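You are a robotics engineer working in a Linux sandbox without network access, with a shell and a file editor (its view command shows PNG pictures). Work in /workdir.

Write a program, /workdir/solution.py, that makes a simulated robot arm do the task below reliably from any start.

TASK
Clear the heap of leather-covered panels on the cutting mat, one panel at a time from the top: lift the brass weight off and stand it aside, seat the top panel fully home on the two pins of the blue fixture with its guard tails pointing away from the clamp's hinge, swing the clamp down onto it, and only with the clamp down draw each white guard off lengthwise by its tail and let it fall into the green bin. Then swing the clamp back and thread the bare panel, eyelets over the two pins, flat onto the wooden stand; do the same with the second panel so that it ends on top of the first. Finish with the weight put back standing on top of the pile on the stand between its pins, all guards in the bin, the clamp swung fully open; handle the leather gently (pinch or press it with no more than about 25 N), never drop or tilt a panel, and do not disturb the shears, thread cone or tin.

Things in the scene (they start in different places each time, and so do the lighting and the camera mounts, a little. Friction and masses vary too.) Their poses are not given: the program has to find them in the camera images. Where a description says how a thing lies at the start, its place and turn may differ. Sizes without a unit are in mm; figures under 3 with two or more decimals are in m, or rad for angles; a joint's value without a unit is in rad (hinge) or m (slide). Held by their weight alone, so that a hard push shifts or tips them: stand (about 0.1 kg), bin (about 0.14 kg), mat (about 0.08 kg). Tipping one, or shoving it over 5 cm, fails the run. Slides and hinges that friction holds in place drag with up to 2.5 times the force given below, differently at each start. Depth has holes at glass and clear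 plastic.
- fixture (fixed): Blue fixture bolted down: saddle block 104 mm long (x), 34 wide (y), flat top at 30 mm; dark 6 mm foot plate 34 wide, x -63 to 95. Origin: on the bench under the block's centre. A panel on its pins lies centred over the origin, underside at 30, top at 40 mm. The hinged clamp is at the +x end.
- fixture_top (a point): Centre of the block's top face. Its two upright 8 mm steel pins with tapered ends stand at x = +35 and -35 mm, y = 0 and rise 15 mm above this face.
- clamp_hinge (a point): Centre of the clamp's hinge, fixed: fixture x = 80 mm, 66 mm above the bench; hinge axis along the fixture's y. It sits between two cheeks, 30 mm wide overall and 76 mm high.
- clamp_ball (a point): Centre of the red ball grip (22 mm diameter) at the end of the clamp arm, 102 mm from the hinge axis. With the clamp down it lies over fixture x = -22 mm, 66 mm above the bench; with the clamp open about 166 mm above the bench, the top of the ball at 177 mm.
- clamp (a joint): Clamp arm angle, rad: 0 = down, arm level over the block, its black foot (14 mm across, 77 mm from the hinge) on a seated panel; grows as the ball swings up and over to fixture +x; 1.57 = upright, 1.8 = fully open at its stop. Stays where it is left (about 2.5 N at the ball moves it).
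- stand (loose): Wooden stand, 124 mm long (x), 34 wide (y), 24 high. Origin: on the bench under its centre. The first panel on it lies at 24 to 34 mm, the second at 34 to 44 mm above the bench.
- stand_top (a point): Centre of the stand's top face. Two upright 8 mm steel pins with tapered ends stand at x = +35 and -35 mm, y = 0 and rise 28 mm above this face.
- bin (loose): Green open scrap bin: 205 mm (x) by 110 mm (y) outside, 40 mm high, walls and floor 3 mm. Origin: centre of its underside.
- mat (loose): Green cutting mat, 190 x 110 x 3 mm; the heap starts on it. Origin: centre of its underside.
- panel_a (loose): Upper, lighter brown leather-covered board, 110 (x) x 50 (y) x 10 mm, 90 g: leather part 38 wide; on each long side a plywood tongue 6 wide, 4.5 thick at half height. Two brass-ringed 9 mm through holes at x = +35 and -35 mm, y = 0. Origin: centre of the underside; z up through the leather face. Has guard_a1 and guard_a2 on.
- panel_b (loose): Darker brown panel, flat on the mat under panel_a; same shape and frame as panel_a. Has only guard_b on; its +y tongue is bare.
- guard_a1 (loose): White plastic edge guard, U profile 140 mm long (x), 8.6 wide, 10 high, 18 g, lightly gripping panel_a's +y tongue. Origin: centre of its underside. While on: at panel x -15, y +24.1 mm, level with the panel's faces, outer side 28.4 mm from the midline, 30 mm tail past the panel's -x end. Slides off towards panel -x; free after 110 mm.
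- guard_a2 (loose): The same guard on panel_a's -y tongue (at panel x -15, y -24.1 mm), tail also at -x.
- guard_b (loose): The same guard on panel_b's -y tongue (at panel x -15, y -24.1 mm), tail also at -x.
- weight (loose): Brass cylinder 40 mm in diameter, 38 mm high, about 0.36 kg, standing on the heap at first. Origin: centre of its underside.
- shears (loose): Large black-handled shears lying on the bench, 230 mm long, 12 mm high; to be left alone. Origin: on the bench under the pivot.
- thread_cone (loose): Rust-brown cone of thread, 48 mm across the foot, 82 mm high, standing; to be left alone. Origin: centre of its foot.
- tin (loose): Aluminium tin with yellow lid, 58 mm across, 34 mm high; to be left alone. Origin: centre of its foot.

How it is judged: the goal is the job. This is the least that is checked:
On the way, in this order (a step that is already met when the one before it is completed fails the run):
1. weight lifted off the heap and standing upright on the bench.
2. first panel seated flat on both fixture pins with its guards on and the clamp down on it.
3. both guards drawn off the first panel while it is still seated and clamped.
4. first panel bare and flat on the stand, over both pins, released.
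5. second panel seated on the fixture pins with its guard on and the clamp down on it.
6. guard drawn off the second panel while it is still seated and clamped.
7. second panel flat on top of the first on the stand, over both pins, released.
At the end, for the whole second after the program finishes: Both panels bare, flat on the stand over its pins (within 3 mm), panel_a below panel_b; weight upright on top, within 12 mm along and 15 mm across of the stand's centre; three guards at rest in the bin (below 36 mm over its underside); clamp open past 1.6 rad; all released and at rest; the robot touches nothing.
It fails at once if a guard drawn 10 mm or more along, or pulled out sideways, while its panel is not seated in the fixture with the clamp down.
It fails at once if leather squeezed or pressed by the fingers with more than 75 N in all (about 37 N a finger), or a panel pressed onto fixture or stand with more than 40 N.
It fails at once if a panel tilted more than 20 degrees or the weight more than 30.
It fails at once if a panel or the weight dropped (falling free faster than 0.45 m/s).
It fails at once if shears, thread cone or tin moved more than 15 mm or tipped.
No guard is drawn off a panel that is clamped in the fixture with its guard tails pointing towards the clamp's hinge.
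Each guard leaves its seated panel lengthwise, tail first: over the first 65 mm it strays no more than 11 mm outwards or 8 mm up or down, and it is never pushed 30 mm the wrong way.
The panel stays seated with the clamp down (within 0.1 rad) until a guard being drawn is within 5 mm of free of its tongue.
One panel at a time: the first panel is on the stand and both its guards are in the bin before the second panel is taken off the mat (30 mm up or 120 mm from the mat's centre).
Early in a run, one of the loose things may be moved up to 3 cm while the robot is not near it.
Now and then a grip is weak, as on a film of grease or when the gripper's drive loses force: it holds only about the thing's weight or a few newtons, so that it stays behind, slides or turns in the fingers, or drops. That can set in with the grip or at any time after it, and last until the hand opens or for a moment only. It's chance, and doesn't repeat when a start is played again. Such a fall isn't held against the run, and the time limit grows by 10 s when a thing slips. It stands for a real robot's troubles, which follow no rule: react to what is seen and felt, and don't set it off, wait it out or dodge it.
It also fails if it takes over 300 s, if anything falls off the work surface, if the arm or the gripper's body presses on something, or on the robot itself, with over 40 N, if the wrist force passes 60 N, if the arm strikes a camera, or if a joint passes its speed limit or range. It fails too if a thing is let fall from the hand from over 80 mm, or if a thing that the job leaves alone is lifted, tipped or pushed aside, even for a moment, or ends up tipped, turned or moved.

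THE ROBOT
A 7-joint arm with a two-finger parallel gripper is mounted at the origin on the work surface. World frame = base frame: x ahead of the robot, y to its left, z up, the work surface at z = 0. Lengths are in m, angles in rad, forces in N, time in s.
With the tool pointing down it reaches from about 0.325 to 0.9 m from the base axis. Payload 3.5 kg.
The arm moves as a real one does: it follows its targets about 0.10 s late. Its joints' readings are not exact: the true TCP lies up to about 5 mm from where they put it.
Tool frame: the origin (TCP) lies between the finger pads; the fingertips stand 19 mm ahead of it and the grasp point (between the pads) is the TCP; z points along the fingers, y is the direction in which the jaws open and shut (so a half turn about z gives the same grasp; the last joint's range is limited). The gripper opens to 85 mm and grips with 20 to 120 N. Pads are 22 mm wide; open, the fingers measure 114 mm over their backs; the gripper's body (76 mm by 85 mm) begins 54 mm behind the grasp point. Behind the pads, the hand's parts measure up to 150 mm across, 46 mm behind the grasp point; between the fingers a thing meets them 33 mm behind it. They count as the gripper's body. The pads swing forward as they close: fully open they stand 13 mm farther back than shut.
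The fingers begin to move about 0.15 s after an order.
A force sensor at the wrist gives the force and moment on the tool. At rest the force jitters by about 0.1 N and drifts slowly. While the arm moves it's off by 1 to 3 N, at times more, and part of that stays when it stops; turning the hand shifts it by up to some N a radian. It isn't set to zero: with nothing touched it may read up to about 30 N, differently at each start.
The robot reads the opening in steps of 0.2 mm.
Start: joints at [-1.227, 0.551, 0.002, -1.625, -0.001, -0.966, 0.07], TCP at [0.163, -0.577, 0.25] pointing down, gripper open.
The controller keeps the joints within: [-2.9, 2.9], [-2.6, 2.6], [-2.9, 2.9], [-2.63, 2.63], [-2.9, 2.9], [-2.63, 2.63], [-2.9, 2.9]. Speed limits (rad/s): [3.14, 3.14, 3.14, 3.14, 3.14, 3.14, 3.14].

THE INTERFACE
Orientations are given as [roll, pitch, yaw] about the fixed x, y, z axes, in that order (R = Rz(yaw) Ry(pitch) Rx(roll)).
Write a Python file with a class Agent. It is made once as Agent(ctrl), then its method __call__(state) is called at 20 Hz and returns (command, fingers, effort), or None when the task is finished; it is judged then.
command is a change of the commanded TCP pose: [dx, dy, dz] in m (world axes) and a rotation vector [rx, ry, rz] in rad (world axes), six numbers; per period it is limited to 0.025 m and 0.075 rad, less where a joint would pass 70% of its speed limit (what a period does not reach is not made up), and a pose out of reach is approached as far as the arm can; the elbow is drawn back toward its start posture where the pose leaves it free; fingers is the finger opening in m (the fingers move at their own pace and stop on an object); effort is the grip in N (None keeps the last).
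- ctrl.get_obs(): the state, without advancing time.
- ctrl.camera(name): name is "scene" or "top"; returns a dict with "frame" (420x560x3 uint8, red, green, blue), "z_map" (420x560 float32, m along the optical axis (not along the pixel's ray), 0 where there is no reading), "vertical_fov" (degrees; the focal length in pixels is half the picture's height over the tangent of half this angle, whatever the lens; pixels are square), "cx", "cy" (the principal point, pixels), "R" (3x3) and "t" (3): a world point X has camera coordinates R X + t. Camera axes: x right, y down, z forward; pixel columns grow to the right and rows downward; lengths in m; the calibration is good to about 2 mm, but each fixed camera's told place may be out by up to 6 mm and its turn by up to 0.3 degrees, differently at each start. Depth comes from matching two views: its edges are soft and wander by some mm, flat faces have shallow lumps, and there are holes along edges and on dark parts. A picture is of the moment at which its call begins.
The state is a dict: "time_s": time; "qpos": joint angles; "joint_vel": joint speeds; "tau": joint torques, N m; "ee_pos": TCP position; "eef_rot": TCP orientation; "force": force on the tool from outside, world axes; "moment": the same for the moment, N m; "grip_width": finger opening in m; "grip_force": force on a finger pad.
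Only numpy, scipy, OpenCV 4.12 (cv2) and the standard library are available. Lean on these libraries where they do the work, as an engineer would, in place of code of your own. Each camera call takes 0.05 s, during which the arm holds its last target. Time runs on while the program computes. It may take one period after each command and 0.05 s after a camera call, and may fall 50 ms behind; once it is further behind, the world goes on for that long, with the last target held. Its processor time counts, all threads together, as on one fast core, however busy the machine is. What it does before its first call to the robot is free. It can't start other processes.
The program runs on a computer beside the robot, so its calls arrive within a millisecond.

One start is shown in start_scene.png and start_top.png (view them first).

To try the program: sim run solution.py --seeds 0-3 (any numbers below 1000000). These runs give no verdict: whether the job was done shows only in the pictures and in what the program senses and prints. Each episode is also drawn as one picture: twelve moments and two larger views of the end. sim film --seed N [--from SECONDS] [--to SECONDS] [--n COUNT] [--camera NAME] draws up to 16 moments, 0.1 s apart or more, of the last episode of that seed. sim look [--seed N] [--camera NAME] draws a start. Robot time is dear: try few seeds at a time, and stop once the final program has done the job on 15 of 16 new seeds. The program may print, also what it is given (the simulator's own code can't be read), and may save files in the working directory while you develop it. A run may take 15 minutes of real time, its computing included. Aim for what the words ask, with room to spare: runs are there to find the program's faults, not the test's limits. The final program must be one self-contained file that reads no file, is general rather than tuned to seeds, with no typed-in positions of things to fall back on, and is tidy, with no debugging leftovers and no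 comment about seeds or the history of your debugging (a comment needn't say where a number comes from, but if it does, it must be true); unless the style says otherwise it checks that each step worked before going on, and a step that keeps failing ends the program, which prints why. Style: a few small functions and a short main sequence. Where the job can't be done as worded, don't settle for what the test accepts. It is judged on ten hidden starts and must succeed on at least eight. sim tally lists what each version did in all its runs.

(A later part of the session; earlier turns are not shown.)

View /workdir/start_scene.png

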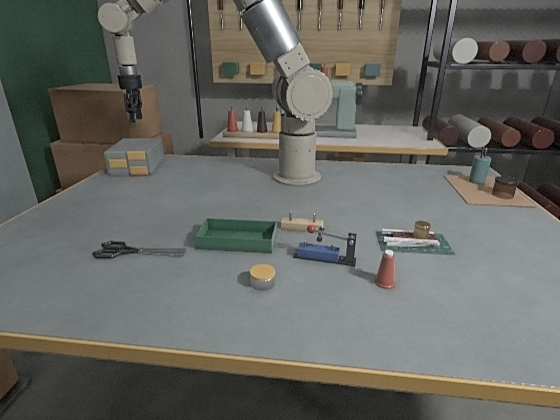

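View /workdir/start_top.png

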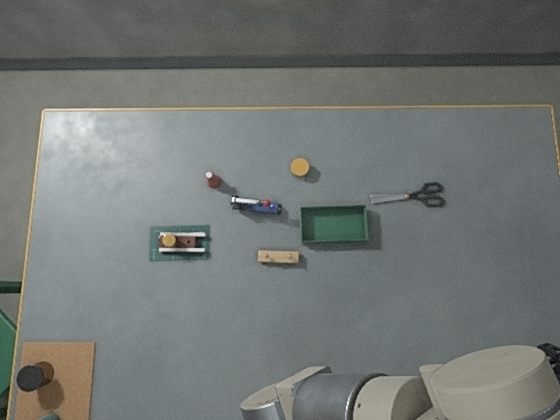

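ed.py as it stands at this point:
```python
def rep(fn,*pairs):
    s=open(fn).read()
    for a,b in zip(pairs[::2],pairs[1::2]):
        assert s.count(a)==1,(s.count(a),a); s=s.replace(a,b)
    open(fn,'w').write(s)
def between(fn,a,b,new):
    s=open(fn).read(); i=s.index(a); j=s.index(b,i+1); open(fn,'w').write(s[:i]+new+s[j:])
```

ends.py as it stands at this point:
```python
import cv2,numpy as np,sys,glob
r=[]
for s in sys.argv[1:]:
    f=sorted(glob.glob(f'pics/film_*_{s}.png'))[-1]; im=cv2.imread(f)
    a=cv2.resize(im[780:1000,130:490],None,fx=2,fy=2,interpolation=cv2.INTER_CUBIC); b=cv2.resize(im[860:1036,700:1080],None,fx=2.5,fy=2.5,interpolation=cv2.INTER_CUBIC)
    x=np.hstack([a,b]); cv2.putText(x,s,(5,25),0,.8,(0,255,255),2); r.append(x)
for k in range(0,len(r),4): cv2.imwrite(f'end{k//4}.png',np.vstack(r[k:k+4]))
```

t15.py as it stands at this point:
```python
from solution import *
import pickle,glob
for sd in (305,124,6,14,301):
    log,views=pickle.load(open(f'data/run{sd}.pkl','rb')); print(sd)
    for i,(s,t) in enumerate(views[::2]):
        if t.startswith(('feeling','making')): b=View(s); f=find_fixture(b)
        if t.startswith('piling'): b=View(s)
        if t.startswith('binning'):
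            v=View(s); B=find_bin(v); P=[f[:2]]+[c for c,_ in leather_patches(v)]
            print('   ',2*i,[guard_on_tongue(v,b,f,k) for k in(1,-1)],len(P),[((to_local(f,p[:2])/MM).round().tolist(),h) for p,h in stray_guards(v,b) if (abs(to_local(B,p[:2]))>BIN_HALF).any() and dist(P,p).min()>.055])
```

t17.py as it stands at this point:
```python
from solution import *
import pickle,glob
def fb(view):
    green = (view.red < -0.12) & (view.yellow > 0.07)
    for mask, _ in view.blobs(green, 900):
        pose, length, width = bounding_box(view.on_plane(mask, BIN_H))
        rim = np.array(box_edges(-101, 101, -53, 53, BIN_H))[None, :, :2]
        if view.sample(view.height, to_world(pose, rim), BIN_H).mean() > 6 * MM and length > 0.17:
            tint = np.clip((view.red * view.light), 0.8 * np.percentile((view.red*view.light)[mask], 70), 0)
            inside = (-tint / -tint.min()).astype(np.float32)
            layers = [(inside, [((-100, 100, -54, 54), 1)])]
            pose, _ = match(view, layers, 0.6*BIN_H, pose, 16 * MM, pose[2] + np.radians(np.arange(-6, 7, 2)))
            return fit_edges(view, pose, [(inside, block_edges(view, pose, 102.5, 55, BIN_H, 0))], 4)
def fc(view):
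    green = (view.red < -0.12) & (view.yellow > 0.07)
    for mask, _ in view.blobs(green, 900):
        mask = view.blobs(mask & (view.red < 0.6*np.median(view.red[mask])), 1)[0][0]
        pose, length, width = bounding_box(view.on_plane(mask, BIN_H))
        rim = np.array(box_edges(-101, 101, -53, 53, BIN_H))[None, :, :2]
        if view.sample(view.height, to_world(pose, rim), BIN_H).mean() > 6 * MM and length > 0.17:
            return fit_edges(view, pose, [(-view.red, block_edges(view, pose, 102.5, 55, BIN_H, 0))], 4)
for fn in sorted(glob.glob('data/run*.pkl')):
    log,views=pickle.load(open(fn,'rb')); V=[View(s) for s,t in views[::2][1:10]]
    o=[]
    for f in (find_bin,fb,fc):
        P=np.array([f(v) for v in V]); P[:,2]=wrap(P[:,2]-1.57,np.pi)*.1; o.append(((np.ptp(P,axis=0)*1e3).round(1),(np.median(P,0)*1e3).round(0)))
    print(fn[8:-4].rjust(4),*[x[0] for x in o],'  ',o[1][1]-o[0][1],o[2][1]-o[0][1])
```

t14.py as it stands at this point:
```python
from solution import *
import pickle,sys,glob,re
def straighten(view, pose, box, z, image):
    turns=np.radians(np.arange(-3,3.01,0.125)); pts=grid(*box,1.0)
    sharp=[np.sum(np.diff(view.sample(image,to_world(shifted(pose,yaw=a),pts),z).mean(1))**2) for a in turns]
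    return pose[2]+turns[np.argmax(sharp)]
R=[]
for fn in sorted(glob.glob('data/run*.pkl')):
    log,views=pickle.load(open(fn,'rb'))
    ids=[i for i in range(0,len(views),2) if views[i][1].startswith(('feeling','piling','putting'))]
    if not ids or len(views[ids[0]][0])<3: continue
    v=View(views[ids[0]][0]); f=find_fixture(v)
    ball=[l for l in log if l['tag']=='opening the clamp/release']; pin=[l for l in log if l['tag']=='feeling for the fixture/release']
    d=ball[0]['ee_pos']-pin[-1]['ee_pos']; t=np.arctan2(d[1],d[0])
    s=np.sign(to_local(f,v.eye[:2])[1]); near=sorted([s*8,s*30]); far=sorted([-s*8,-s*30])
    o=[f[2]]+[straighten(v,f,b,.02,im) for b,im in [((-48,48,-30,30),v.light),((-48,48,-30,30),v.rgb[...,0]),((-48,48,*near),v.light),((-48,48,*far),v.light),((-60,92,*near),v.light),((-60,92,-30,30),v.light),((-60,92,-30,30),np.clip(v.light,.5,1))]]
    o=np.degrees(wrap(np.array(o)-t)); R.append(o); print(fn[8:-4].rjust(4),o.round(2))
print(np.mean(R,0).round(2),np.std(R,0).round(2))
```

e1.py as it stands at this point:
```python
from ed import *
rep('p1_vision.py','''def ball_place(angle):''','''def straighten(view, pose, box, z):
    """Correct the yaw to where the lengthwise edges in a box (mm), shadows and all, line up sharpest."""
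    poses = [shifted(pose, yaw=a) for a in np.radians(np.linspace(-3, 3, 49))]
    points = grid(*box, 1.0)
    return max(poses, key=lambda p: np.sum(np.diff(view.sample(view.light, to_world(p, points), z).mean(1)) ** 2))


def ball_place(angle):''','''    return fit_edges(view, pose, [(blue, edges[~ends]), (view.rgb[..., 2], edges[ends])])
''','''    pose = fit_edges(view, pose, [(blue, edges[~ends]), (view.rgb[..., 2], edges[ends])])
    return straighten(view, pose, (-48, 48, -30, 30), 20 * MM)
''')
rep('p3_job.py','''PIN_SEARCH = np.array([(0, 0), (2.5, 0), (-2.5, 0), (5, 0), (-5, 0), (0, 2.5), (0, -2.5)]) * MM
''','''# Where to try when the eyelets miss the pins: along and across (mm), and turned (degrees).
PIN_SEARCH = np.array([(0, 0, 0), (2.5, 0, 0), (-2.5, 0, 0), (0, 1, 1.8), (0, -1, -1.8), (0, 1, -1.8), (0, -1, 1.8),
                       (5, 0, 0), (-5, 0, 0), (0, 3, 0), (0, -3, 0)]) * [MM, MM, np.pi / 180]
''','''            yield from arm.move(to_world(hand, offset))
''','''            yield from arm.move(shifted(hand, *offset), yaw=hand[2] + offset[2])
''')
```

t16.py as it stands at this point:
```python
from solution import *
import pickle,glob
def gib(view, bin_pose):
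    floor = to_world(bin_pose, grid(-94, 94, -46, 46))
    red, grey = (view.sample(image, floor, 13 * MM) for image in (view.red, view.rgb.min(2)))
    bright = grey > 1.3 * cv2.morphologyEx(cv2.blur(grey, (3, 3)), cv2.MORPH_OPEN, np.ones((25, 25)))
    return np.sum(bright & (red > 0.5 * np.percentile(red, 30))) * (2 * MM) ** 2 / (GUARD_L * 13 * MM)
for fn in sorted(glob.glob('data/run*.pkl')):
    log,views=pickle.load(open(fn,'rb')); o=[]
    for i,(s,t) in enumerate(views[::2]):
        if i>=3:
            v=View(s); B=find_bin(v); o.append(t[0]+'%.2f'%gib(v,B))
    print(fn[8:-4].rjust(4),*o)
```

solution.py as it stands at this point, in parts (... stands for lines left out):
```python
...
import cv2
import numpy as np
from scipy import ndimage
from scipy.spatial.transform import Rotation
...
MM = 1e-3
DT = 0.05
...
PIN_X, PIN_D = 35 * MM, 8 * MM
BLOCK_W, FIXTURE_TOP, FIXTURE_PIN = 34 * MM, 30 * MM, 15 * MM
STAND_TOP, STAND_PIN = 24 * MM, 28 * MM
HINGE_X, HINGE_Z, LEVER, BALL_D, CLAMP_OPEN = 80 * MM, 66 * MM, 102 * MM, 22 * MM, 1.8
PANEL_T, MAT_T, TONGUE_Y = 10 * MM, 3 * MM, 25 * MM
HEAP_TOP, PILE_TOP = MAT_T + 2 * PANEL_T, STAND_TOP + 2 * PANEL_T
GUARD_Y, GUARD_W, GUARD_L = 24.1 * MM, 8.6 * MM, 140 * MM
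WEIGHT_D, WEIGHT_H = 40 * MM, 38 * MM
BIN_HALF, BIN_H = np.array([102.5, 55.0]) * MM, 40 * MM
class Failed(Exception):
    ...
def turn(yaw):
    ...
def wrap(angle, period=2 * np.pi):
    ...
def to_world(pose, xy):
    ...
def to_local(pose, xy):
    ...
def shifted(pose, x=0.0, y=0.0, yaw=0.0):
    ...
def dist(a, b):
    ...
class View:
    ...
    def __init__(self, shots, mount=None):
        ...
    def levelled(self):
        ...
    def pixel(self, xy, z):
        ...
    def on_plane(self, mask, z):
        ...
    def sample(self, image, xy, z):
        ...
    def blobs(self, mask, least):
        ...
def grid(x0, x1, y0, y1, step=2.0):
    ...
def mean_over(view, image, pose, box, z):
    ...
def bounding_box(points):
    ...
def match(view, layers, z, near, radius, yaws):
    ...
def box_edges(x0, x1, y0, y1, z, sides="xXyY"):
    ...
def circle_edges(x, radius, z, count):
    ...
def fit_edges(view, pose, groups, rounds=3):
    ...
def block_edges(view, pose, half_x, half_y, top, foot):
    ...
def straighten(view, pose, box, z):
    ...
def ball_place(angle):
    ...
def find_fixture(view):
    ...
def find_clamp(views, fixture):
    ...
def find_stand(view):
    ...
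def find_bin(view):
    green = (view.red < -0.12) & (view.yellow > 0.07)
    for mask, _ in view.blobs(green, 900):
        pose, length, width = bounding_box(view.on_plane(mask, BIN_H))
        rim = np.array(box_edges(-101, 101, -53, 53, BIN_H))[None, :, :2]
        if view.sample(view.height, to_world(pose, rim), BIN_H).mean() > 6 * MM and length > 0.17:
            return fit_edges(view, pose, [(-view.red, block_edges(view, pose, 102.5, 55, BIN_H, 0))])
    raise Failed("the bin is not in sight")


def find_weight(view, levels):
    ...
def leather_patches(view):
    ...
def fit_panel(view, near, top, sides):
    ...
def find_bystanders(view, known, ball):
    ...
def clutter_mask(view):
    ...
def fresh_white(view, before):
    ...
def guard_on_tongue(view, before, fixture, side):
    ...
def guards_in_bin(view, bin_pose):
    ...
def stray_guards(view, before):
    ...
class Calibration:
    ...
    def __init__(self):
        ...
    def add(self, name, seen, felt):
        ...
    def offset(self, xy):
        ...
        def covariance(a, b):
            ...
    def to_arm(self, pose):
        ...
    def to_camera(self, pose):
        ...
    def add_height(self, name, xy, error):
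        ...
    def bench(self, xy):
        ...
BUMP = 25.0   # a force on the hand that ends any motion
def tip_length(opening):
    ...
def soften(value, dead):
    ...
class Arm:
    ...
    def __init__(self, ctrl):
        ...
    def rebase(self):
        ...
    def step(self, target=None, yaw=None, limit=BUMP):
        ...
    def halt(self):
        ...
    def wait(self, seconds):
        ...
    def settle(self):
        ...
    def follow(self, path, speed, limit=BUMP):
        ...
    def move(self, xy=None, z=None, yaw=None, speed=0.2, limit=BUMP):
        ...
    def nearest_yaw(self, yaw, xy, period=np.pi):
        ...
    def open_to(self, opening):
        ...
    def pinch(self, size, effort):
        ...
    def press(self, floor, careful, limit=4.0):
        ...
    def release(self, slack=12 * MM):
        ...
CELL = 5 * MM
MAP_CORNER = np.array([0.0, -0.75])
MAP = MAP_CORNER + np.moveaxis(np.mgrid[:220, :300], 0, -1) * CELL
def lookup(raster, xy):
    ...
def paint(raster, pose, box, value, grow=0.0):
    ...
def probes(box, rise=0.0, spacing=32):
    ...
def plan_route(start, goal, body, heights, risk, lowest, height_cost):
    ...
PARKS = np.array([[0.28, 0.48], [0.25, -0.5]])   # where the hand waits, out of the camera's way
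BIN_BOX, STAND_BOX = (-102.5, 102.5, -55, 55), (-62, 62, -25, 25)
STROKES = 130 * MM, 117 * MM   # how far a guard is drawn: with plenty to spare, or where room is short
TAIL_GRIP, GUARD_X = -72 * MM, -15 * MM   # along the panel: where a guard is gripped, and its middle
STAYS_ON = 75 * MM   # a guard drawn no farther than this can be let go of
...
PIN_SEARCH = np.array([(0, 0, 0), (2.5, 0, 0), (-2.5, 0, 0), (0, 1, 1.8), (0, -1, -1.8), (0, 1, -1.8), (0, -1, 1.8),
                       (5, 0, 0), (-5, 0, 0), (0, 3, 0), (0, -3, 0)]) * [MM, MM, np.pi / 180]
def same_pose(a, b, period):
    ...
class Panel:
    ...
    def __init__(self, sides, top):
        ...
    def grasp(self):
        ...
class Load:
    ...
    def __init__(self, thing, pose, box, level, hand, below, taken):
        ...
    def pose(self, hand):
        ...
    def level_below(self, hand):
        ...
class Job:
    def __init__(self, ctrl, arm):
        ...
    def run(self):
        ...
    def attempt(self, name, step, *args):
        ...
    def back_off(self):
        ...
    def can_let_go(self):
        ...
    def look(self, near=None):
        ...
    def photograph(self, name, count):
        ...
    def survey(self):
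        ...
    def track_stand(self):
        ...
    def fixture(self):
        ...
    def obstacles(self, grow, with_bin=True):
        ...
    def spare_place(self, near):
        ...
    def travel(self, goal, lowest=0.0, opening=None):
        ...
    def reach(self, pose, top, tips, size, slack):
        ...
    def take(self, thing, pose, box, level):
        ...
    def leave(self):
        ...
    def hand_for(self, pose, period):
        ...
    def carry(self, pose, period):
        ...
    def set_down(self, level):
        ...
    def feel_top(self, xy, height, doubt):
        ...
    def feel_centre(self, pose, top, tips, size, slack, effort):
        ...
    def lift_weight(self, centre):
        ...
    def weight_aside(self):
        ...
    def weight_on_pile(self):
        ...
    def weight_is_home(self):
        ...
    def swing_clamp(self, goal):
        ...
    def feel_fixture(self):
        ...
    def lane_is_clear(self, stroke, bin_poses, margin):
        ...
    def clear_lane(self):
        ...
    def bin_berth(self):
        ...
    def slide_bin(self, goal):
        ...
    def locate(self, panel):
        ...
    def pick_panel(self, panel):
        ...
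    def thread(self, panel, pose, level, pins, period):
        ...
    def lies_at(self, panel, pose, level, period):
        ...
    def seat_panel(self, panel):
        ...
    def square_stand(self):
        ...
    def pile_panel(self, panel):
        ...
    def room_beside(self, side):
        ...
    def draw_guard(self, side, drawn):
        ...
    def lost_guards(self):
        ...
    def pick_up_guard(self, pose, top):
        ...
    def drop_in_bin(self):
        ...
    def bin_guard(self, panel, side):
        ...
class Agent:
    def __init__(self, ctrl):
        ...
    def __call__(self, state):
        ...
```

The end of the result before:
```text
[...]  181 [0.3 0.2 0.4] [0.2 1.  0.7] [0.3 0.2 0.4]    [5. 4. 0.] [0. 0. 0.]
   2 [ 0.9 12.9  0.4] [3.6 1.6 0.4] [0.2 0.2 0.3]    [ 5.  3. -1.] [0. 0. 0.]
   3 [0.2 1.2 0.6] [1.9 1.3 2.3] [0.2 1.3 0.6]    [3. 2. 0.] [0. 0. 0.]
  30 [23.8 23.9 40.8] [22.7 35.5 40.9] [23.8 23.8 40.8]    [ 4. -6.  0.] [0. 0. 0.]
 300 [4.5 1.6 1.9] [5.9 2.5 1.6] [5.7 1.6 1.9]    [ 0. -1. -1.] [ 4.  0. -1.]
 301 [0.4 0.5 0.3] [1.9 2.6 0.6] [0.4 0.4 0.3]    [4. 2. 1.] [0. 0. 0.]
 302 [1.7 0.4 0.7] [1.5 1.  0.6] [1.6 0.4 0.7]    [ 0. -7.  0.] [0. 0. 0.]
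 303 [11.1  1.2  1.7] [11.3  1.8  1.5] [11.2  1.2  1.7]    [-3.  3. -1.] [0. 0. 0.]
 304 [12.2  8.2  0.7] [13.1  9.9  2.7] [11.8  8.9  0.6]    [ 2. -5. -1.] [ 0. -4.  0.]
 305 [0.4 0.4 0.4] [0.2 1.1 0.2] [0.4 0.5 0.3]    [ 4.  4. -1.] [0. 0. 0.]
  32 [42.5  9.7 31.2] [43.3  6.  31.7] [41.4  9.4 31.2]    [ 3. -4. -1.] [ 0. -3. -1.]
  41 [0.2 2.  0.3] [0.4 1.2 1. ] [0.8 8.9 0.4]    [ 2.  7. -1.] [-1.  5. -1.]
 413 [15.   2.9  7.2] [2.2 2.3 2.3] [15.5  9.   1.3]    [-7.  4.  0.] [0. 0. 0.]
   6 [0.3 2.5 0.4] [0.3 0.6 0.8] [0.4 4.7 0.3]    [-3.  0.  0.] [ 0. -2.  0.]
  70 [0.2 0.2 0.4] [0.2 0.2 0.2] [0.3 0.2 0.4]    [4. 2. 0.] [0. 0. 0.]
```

```bash
cd /workdir && cat > t18.py <<'E'
exec(open('t17.py').read().split('for fn in')[0])
im=[]
for sd,i in((413,2),(413,8),(304,2),(304,8),(302,8),(0,8)):
    log,views=pickle.load(open(f'data/run{sd}.pkl','rb')); v=View(views[i][0]); B=find_bin(v); g=to_world(B,grid(-130,130,-80,80,.7))
    p=np.clip(v.sample(v.rgb*130,g,.04),0,255).astype(np.uint8)[...,::-1].copy()
    for P,c in((B,(0,0,255)),(fb(v),(255,255,0))):
        q=(to_local(B,to_world(P,np.array([(-102.5,-55),(102.5,-55),(102.5,55),(-102.5,55)])*MM))/MM+[130,80])/.7; cv2.polylines(p,[q.round().astype(np.int32)],True,c)
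    gr=lambda a:cv2.cvtColor(np.clip(v.sample(a.astype(np.float32),g,.04),0,255).astype(np.uint8),cv2.COLOR_GRAY2BGR)
    im.append(np.hstack([p,gr(-v.red*400),gr(((v.red < -0.12) & (v.yellow > 0.07)&v.reach)*255.),gr(v.height*5000)]))
cv2.imwrite('a.png',np.vstack(im))
E
python3 t18.py
```

View /workdir/a.png

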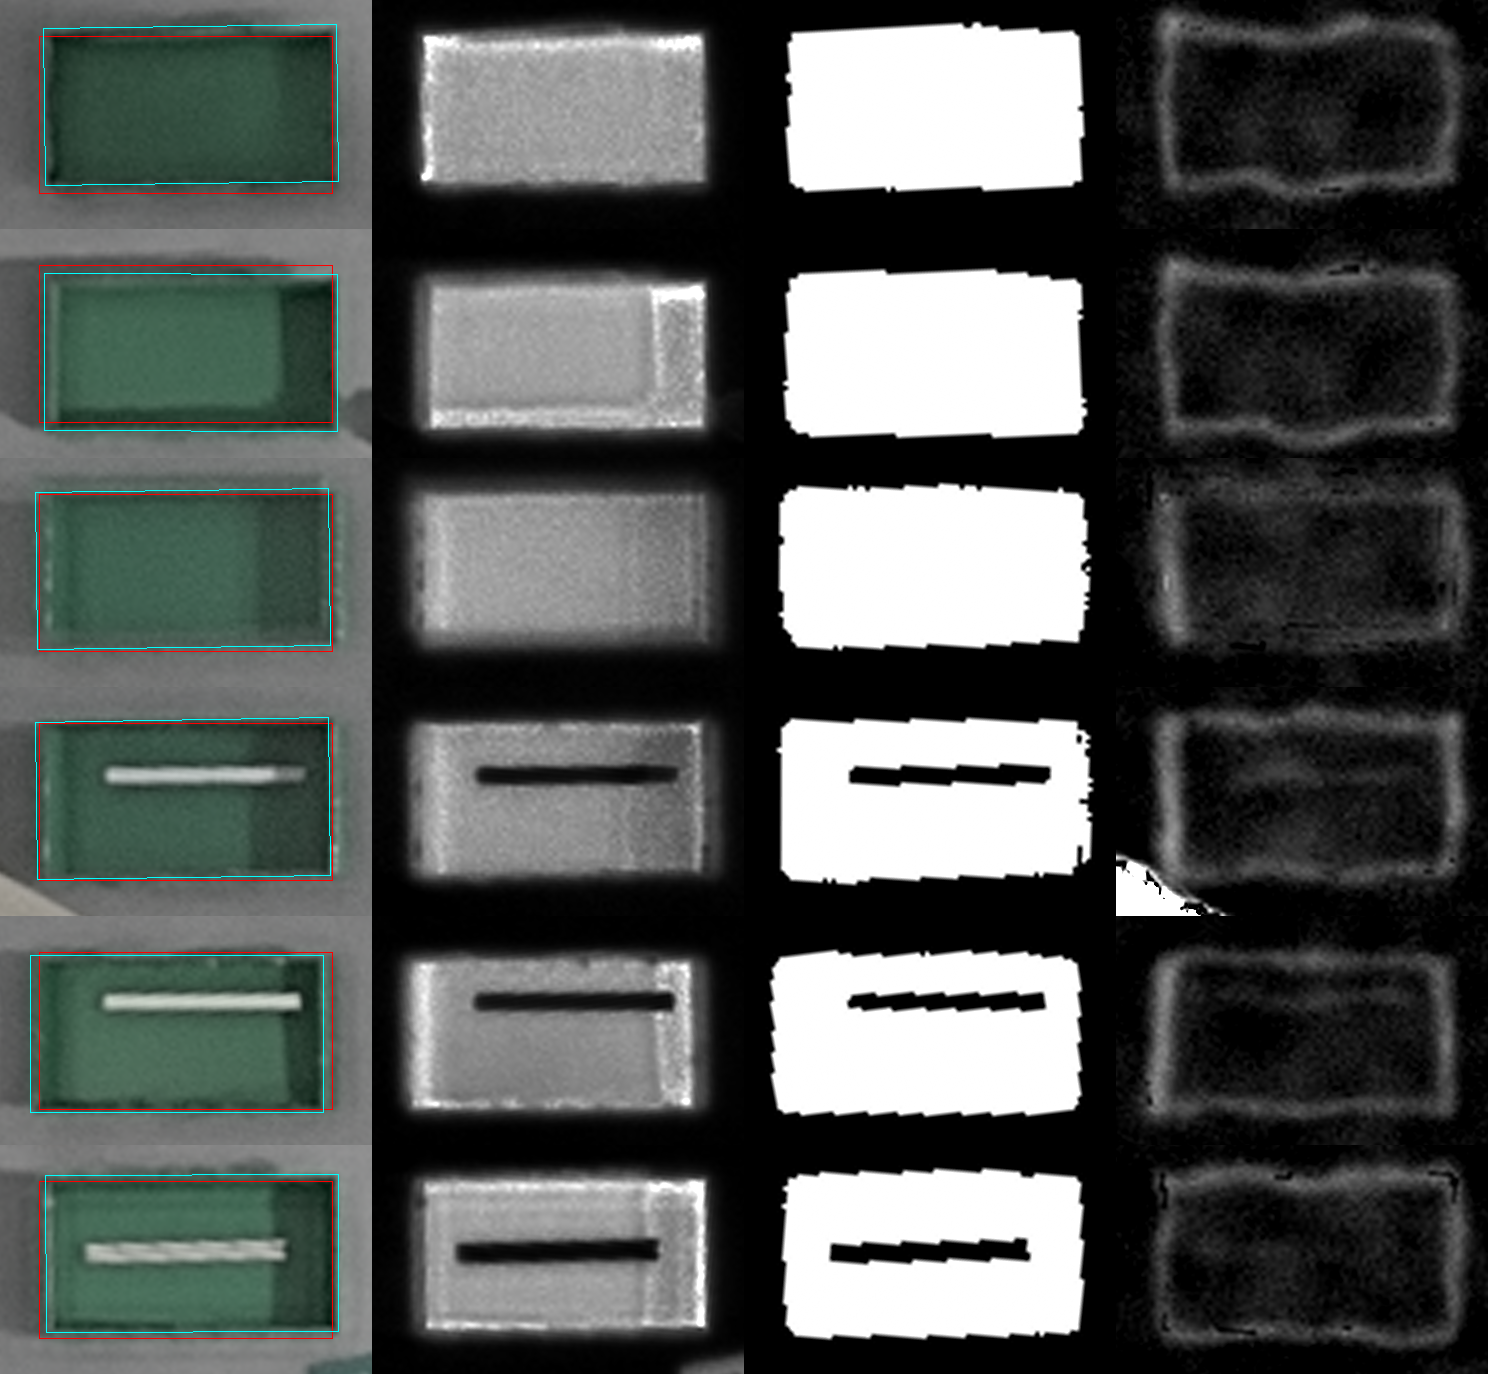

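```bash
cd /workdir && sed -i 's/for f in (find_bin,fb,fc)/for f in (find_bin,fc,fc)/; /mask = view.blobs(mask & (view.red < 0.6/d; s/\[(-view.red, block_edges(view, pose, 102.5, 55, BIN_H, 0))\], 4)/[(np.minimum(-view.red, 0.2), block_edges(view, pose, 102.5, 55, BIN_H, 0))])/' t17.py && python3 t17.py
```

```text
   0 [0.2 0.2 0.5] [0.4 0.1 0.7] [0.4 0.1 0.7]    [ 5.  3. -1.] [ 5.  3. -1.]
   1 [0.2 0.1 0.1] [0.3 0.2 0.2] [0.3 0.2 0.2]    [3. 4. 0.] [3. 4. 0.]
 110 [0.2 0.6 0.5] [0.2 1.3 0.2] [0.2 1.3 0.2]    [ 5.  2. -1.] [ 5.  2. -1.]
 118 [0.2 0.2 0.3] [0.1 0.2 0.2] [0.1 0.2 0.2]    [4. 2. 0.] [4. 2. 0.]
 124 [0.4 0.3 0.3] [0.2 0.4 0.4] [0.2 0.4 0.4]    [4. 3. 0.] [4. 3. 0.]
  14 [38.9 18.5 31.3] [42.9 17.9 31.5] [42.9 17.9 31.5]    [ 2.  4. -1.] [ 2.  4. -1.]
 181 [0.3 0.2 0.4] [0.3 0.6 0.3] [0.3 0.6 0.3]    [4. 3. 0.] [4. 3. 0.]
   2 [ 0.9 12.9  0.4] [0.4 0.7 0.4] [0.4 0.7 0.4]    [ 3.  1. -1.] [ 3.  1. -1.]
   3 [0.2 1.2 0.6] [0.2 0.9 0.2] [0.2 0.9 0.2]    [ 2.  1. -1.] [ 2.  1. -1.]
  30 [23.8 23.9 40.8] [24.2 31.3 43.2] [24.2 31.3 43.2]    [ 3. -4.  0.] [ 3. -4.  0.]
 300 [4.5 1.6 1.9] [0.9 2.  0.6] [0.9 2.  0.6]    [2. 1. 0.] [2. 1. 0.]
 301 [0.4 0.5 0.3] [0.6 2.6 0.3] [0.6 2.6 0.3]    [3. 3. 0.] [3. 3. 0.]
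 302 [1.7 0.4 0.7] [0.4 1.1 0.3] [0.4 1.1 0.3]    [-1. -7.  0.] [-1. -7.  0.]
 303 [11.1  1.2  1.7] [10.3  1.7  2.7] [10.3  1.7  2.7]    [-4.  3.  0.] [-4.  3.  0.]
 304 [12.2  8.2  0.7] [10.7  7.4  0.4] [10.7  7.4  0.4]    [ 2. -5.  0.] [ 2. -5.  0.]
 305 [0.4 0.4 0.4] [0.3 0.7 0.5] [0.3 0.7 0.5]    [ 4.  1. -1.] [ 4.  1. -1.]
  32 [42.5  9.7 31.2] [41.2  5.2 31.6] [41.2  5.2 31.6]    [ 4. -5.  0.] [ 4. -5.  0.]
  41 [0.2 2.  0.3] [0.2 1.1 0.3] [0.2 1.1 0.3]    [ 2.  4. -1.] [ 2.  4. -1.]
 413 [15.   2.9  7.2] [4.5 2.2 1.3] [4.5 2.2 1.3]    [-5.  3. -1.] [-5.  3. -1.]
   6 [0.3 2.5 0.4] [0.1 0.4 0.6] [0.1 0.4 0.6]    [-2. -1.  0.] [-2. -1.  0.]
  70 [0.2 0.2 0.4] [0.3 0.3 1. ] [0.3 0.3 1. ]    [3. 1. 0.] [3. 1. 0.]
```

```bash
cd /workdir && cat > t19.py <<'E'
exec(open('t17.py').read().split('for fn in')[0])
for sd in (14,30,32,303,70):
    log,views=pickle.load(open(f'data/run{sd}.pkl','rb'))
    w=[l for l in log if l['tag'].startswith('making') and l['tag'].endswith('pinch')]
    if not w: continue
    k=next(i for i,l in enumerate(w) if l['held'] or i==len(w)-1 or w[i+1]['time_s']-l['time_s']>.2); w=w[k]
    pin=[l for l in log if l['tag']=='feeling for the fixture/release'][-1]['ee_pos'][:2]
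    v=View([s for s,t in views[::2] if t.startswith('feeling')][-1]); off=pin-to_world(find_fixture(v),(-PIN_X,0))
    print(sd,w['grip_width'],[round((abs(to_local(f(v),w['ee_pos'][:2]-off)[1])-.0535)*1e3,1) for f in (find_bin,fc)])
E
python3 t19.py
```

```text
14 0.002101 [np.float64(-4.9), np.float64(-1.2)]
30 0.002101 [np.float64(-4.9), np.float64(-2.4)]
32 0.002101 [np.float64(-5.0), np.float64(-0.3)]
303 0.00191 [np.float64(3.1), np.float64(-1.4)]
```

```bash
cd /workdir && python3 - <<'E'
from ed import *
rep('p1_vision.py','''            return fit_edges(view, pose, [(-view.red, block_edges(view, pose, 102.5, 55, BIN_H, 0))])
''','''            outline = np.minimum(-view.red, 0.2)   # clipped, so that edges inside the rim do not count
            return fit_edges(view, pose, [(outline, block_edges(view, pose, 102.5, 55, BIN_H, 0))])
''')
E
cat p1_vision.py p2_arm.py p3_job.py > solution.py; python3 -m pyflakes solution.py; python3 - <<'E'
from solution import *
import pickle,glob
for fn in sorted(glob.glob('data/run*.pkl')):
    log,views=pickle.load(open(fn,'rb'))
    V=[(t,View(s)) for s,t in views[::2][3:]]
    print(fn[8:-4],*[t[0]+'%.2f'%guards_in_bin(v,find_bin(v)) for t,v in V if t[0] in 'fb'])
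E
sim run solution.py --seeds 500-507 2>&1 | grep -v drawn | tee final3.txt; python3 ends.py 500 501 502 503 504 505 506 507
```

View /workdir/end0.png

View /workdir/end1.png

```text
0 f0.00 b1.24 b2.10 b3.22
1 f0.00 b1.08 b2.27 b3.07
110 f0.00 b1.20 b1.89 b2.79 b2.78 b2.79 b2.78 b2.78 b2.79
118 f0.00
124 f0.00 b0.00 b0.00 b0.00 b0.00 b0.00
14 f0.00 b0.00 b1.15 b1.18 b1.87 b2.97
181 f0.00 b1.22 b1.20 b1.19 b2.40 b3.43
2 f0.00 b1.14 b1.96 b2.93
3 f0.00 b1.12 b2.29 b3.09
30 f0.00 b0.96 b2.13 b2.92
300 f0.00 b0.97 b1.97 b2.93
301 f0.00 b1.05 b2.15 b3.17
302 f0.00 b1.00 b1.96 b2.93
303 f0.00 b0.85 b1.73 b2.55
304 f0.00 b1.05 b2.11 b3.16
305 f0.00 b0.00 b0.00 b0.00 b0.00 b1.08 b1.08 b1.09 b1.09 b2.25 b3.32
32 f0.00 b1.15 b1.84 b2.82
41 f0.00 b1.08 b1.90
413 f0.00 b0.00 b0.00 b0.00 b1.10 b2.23
6 f0.00 b0.00 b0.00 b0.00 b0.00 b0.00
70 f0.00
seed 500: ran (199.49 s, 1.59 s of it while the program computed)
  peaks (forces smoothed over 0.04 s; joint_speed as a share of its limit): {'wrist_N': 14.4, 'joint_speed': 0.39}
  printed:
    The job is done.
seed 501: ran (203.38 s, 1.58 s of it while the program computed)
  peaks (forces smoothed over 0.04 s; joint_speed as a share of its limit): {'wrist_N': 17.49, 'joint_speed': 0.44}
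  printed:
    The job is done.
seed 502: ran (239.18 s, 1.58 s of it while the program computed)
  peaks (forces smoothed over 0.04 s; joint_speed as a share of its limit): {'wrist_N': 15.76, 'joint_speed': 0.47}
  printed:
    18 s, standing the weight aside: the grip went weak
    36 s, standing the weight aside: the weight stayed behind
    The job is done.
seed 503: ran (218.32 s, 1.57 s of it while the program computed)
  peaks (forces smoothed over 0.04 s; joint_speed as a share of its limit): {'wrist_N': 16.32, 'joint_speed': 0.4}
  printed:
    69 s, binning a guard: the grip went weak
    93 s, binning a guard: the grip went weak
    The job is done.
seed 504: ran (219.41 s, 1.96 s of it while the program computed)
  peaks (forces smoothed over 0.04 s; joint_speed as a share of its limit): {'wrist_N': 17.17, 'joint_speed': 0.47}
  printed:
    181 s, piling a panel on the stand: the panel was not felt to go fully home
    195 s, putting the weight on the pile: the weight stayed behind
    The job is done.
seed 505: ran (233.09 s, 1.54 s of it while the program computed)
  peaks (forces smoothed over 0.04 s; joint_speed as a share of its limit): {'wrist_N': 16.52, 'joint_speed': 0.43}
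  printed:
    71 s, binning a guard: the grip went weak
    95 s, binning a guard: the grip went weak
    105 s, binning a guard: the grip went weak
    The job is done.
seed 506: ran (214.65 s, 1.45 s of it while the program computed)
  peaks (forces smoothed over 0.04 s; joint_speed as a share of its limit): {'wrist_N': 15.94, 'joint_speed': 0.47}
  printed:
    The job is done.
seed 507: ran (197.43 s, 1.53 s of it while the program computed)
  peaks (forces smoothed over 0.04 s; joint_speed as a share of its limit): {'wrist_N': 15.75, 'joint_speed': 0.42}
  printed:
    The job is done.
8 run
```

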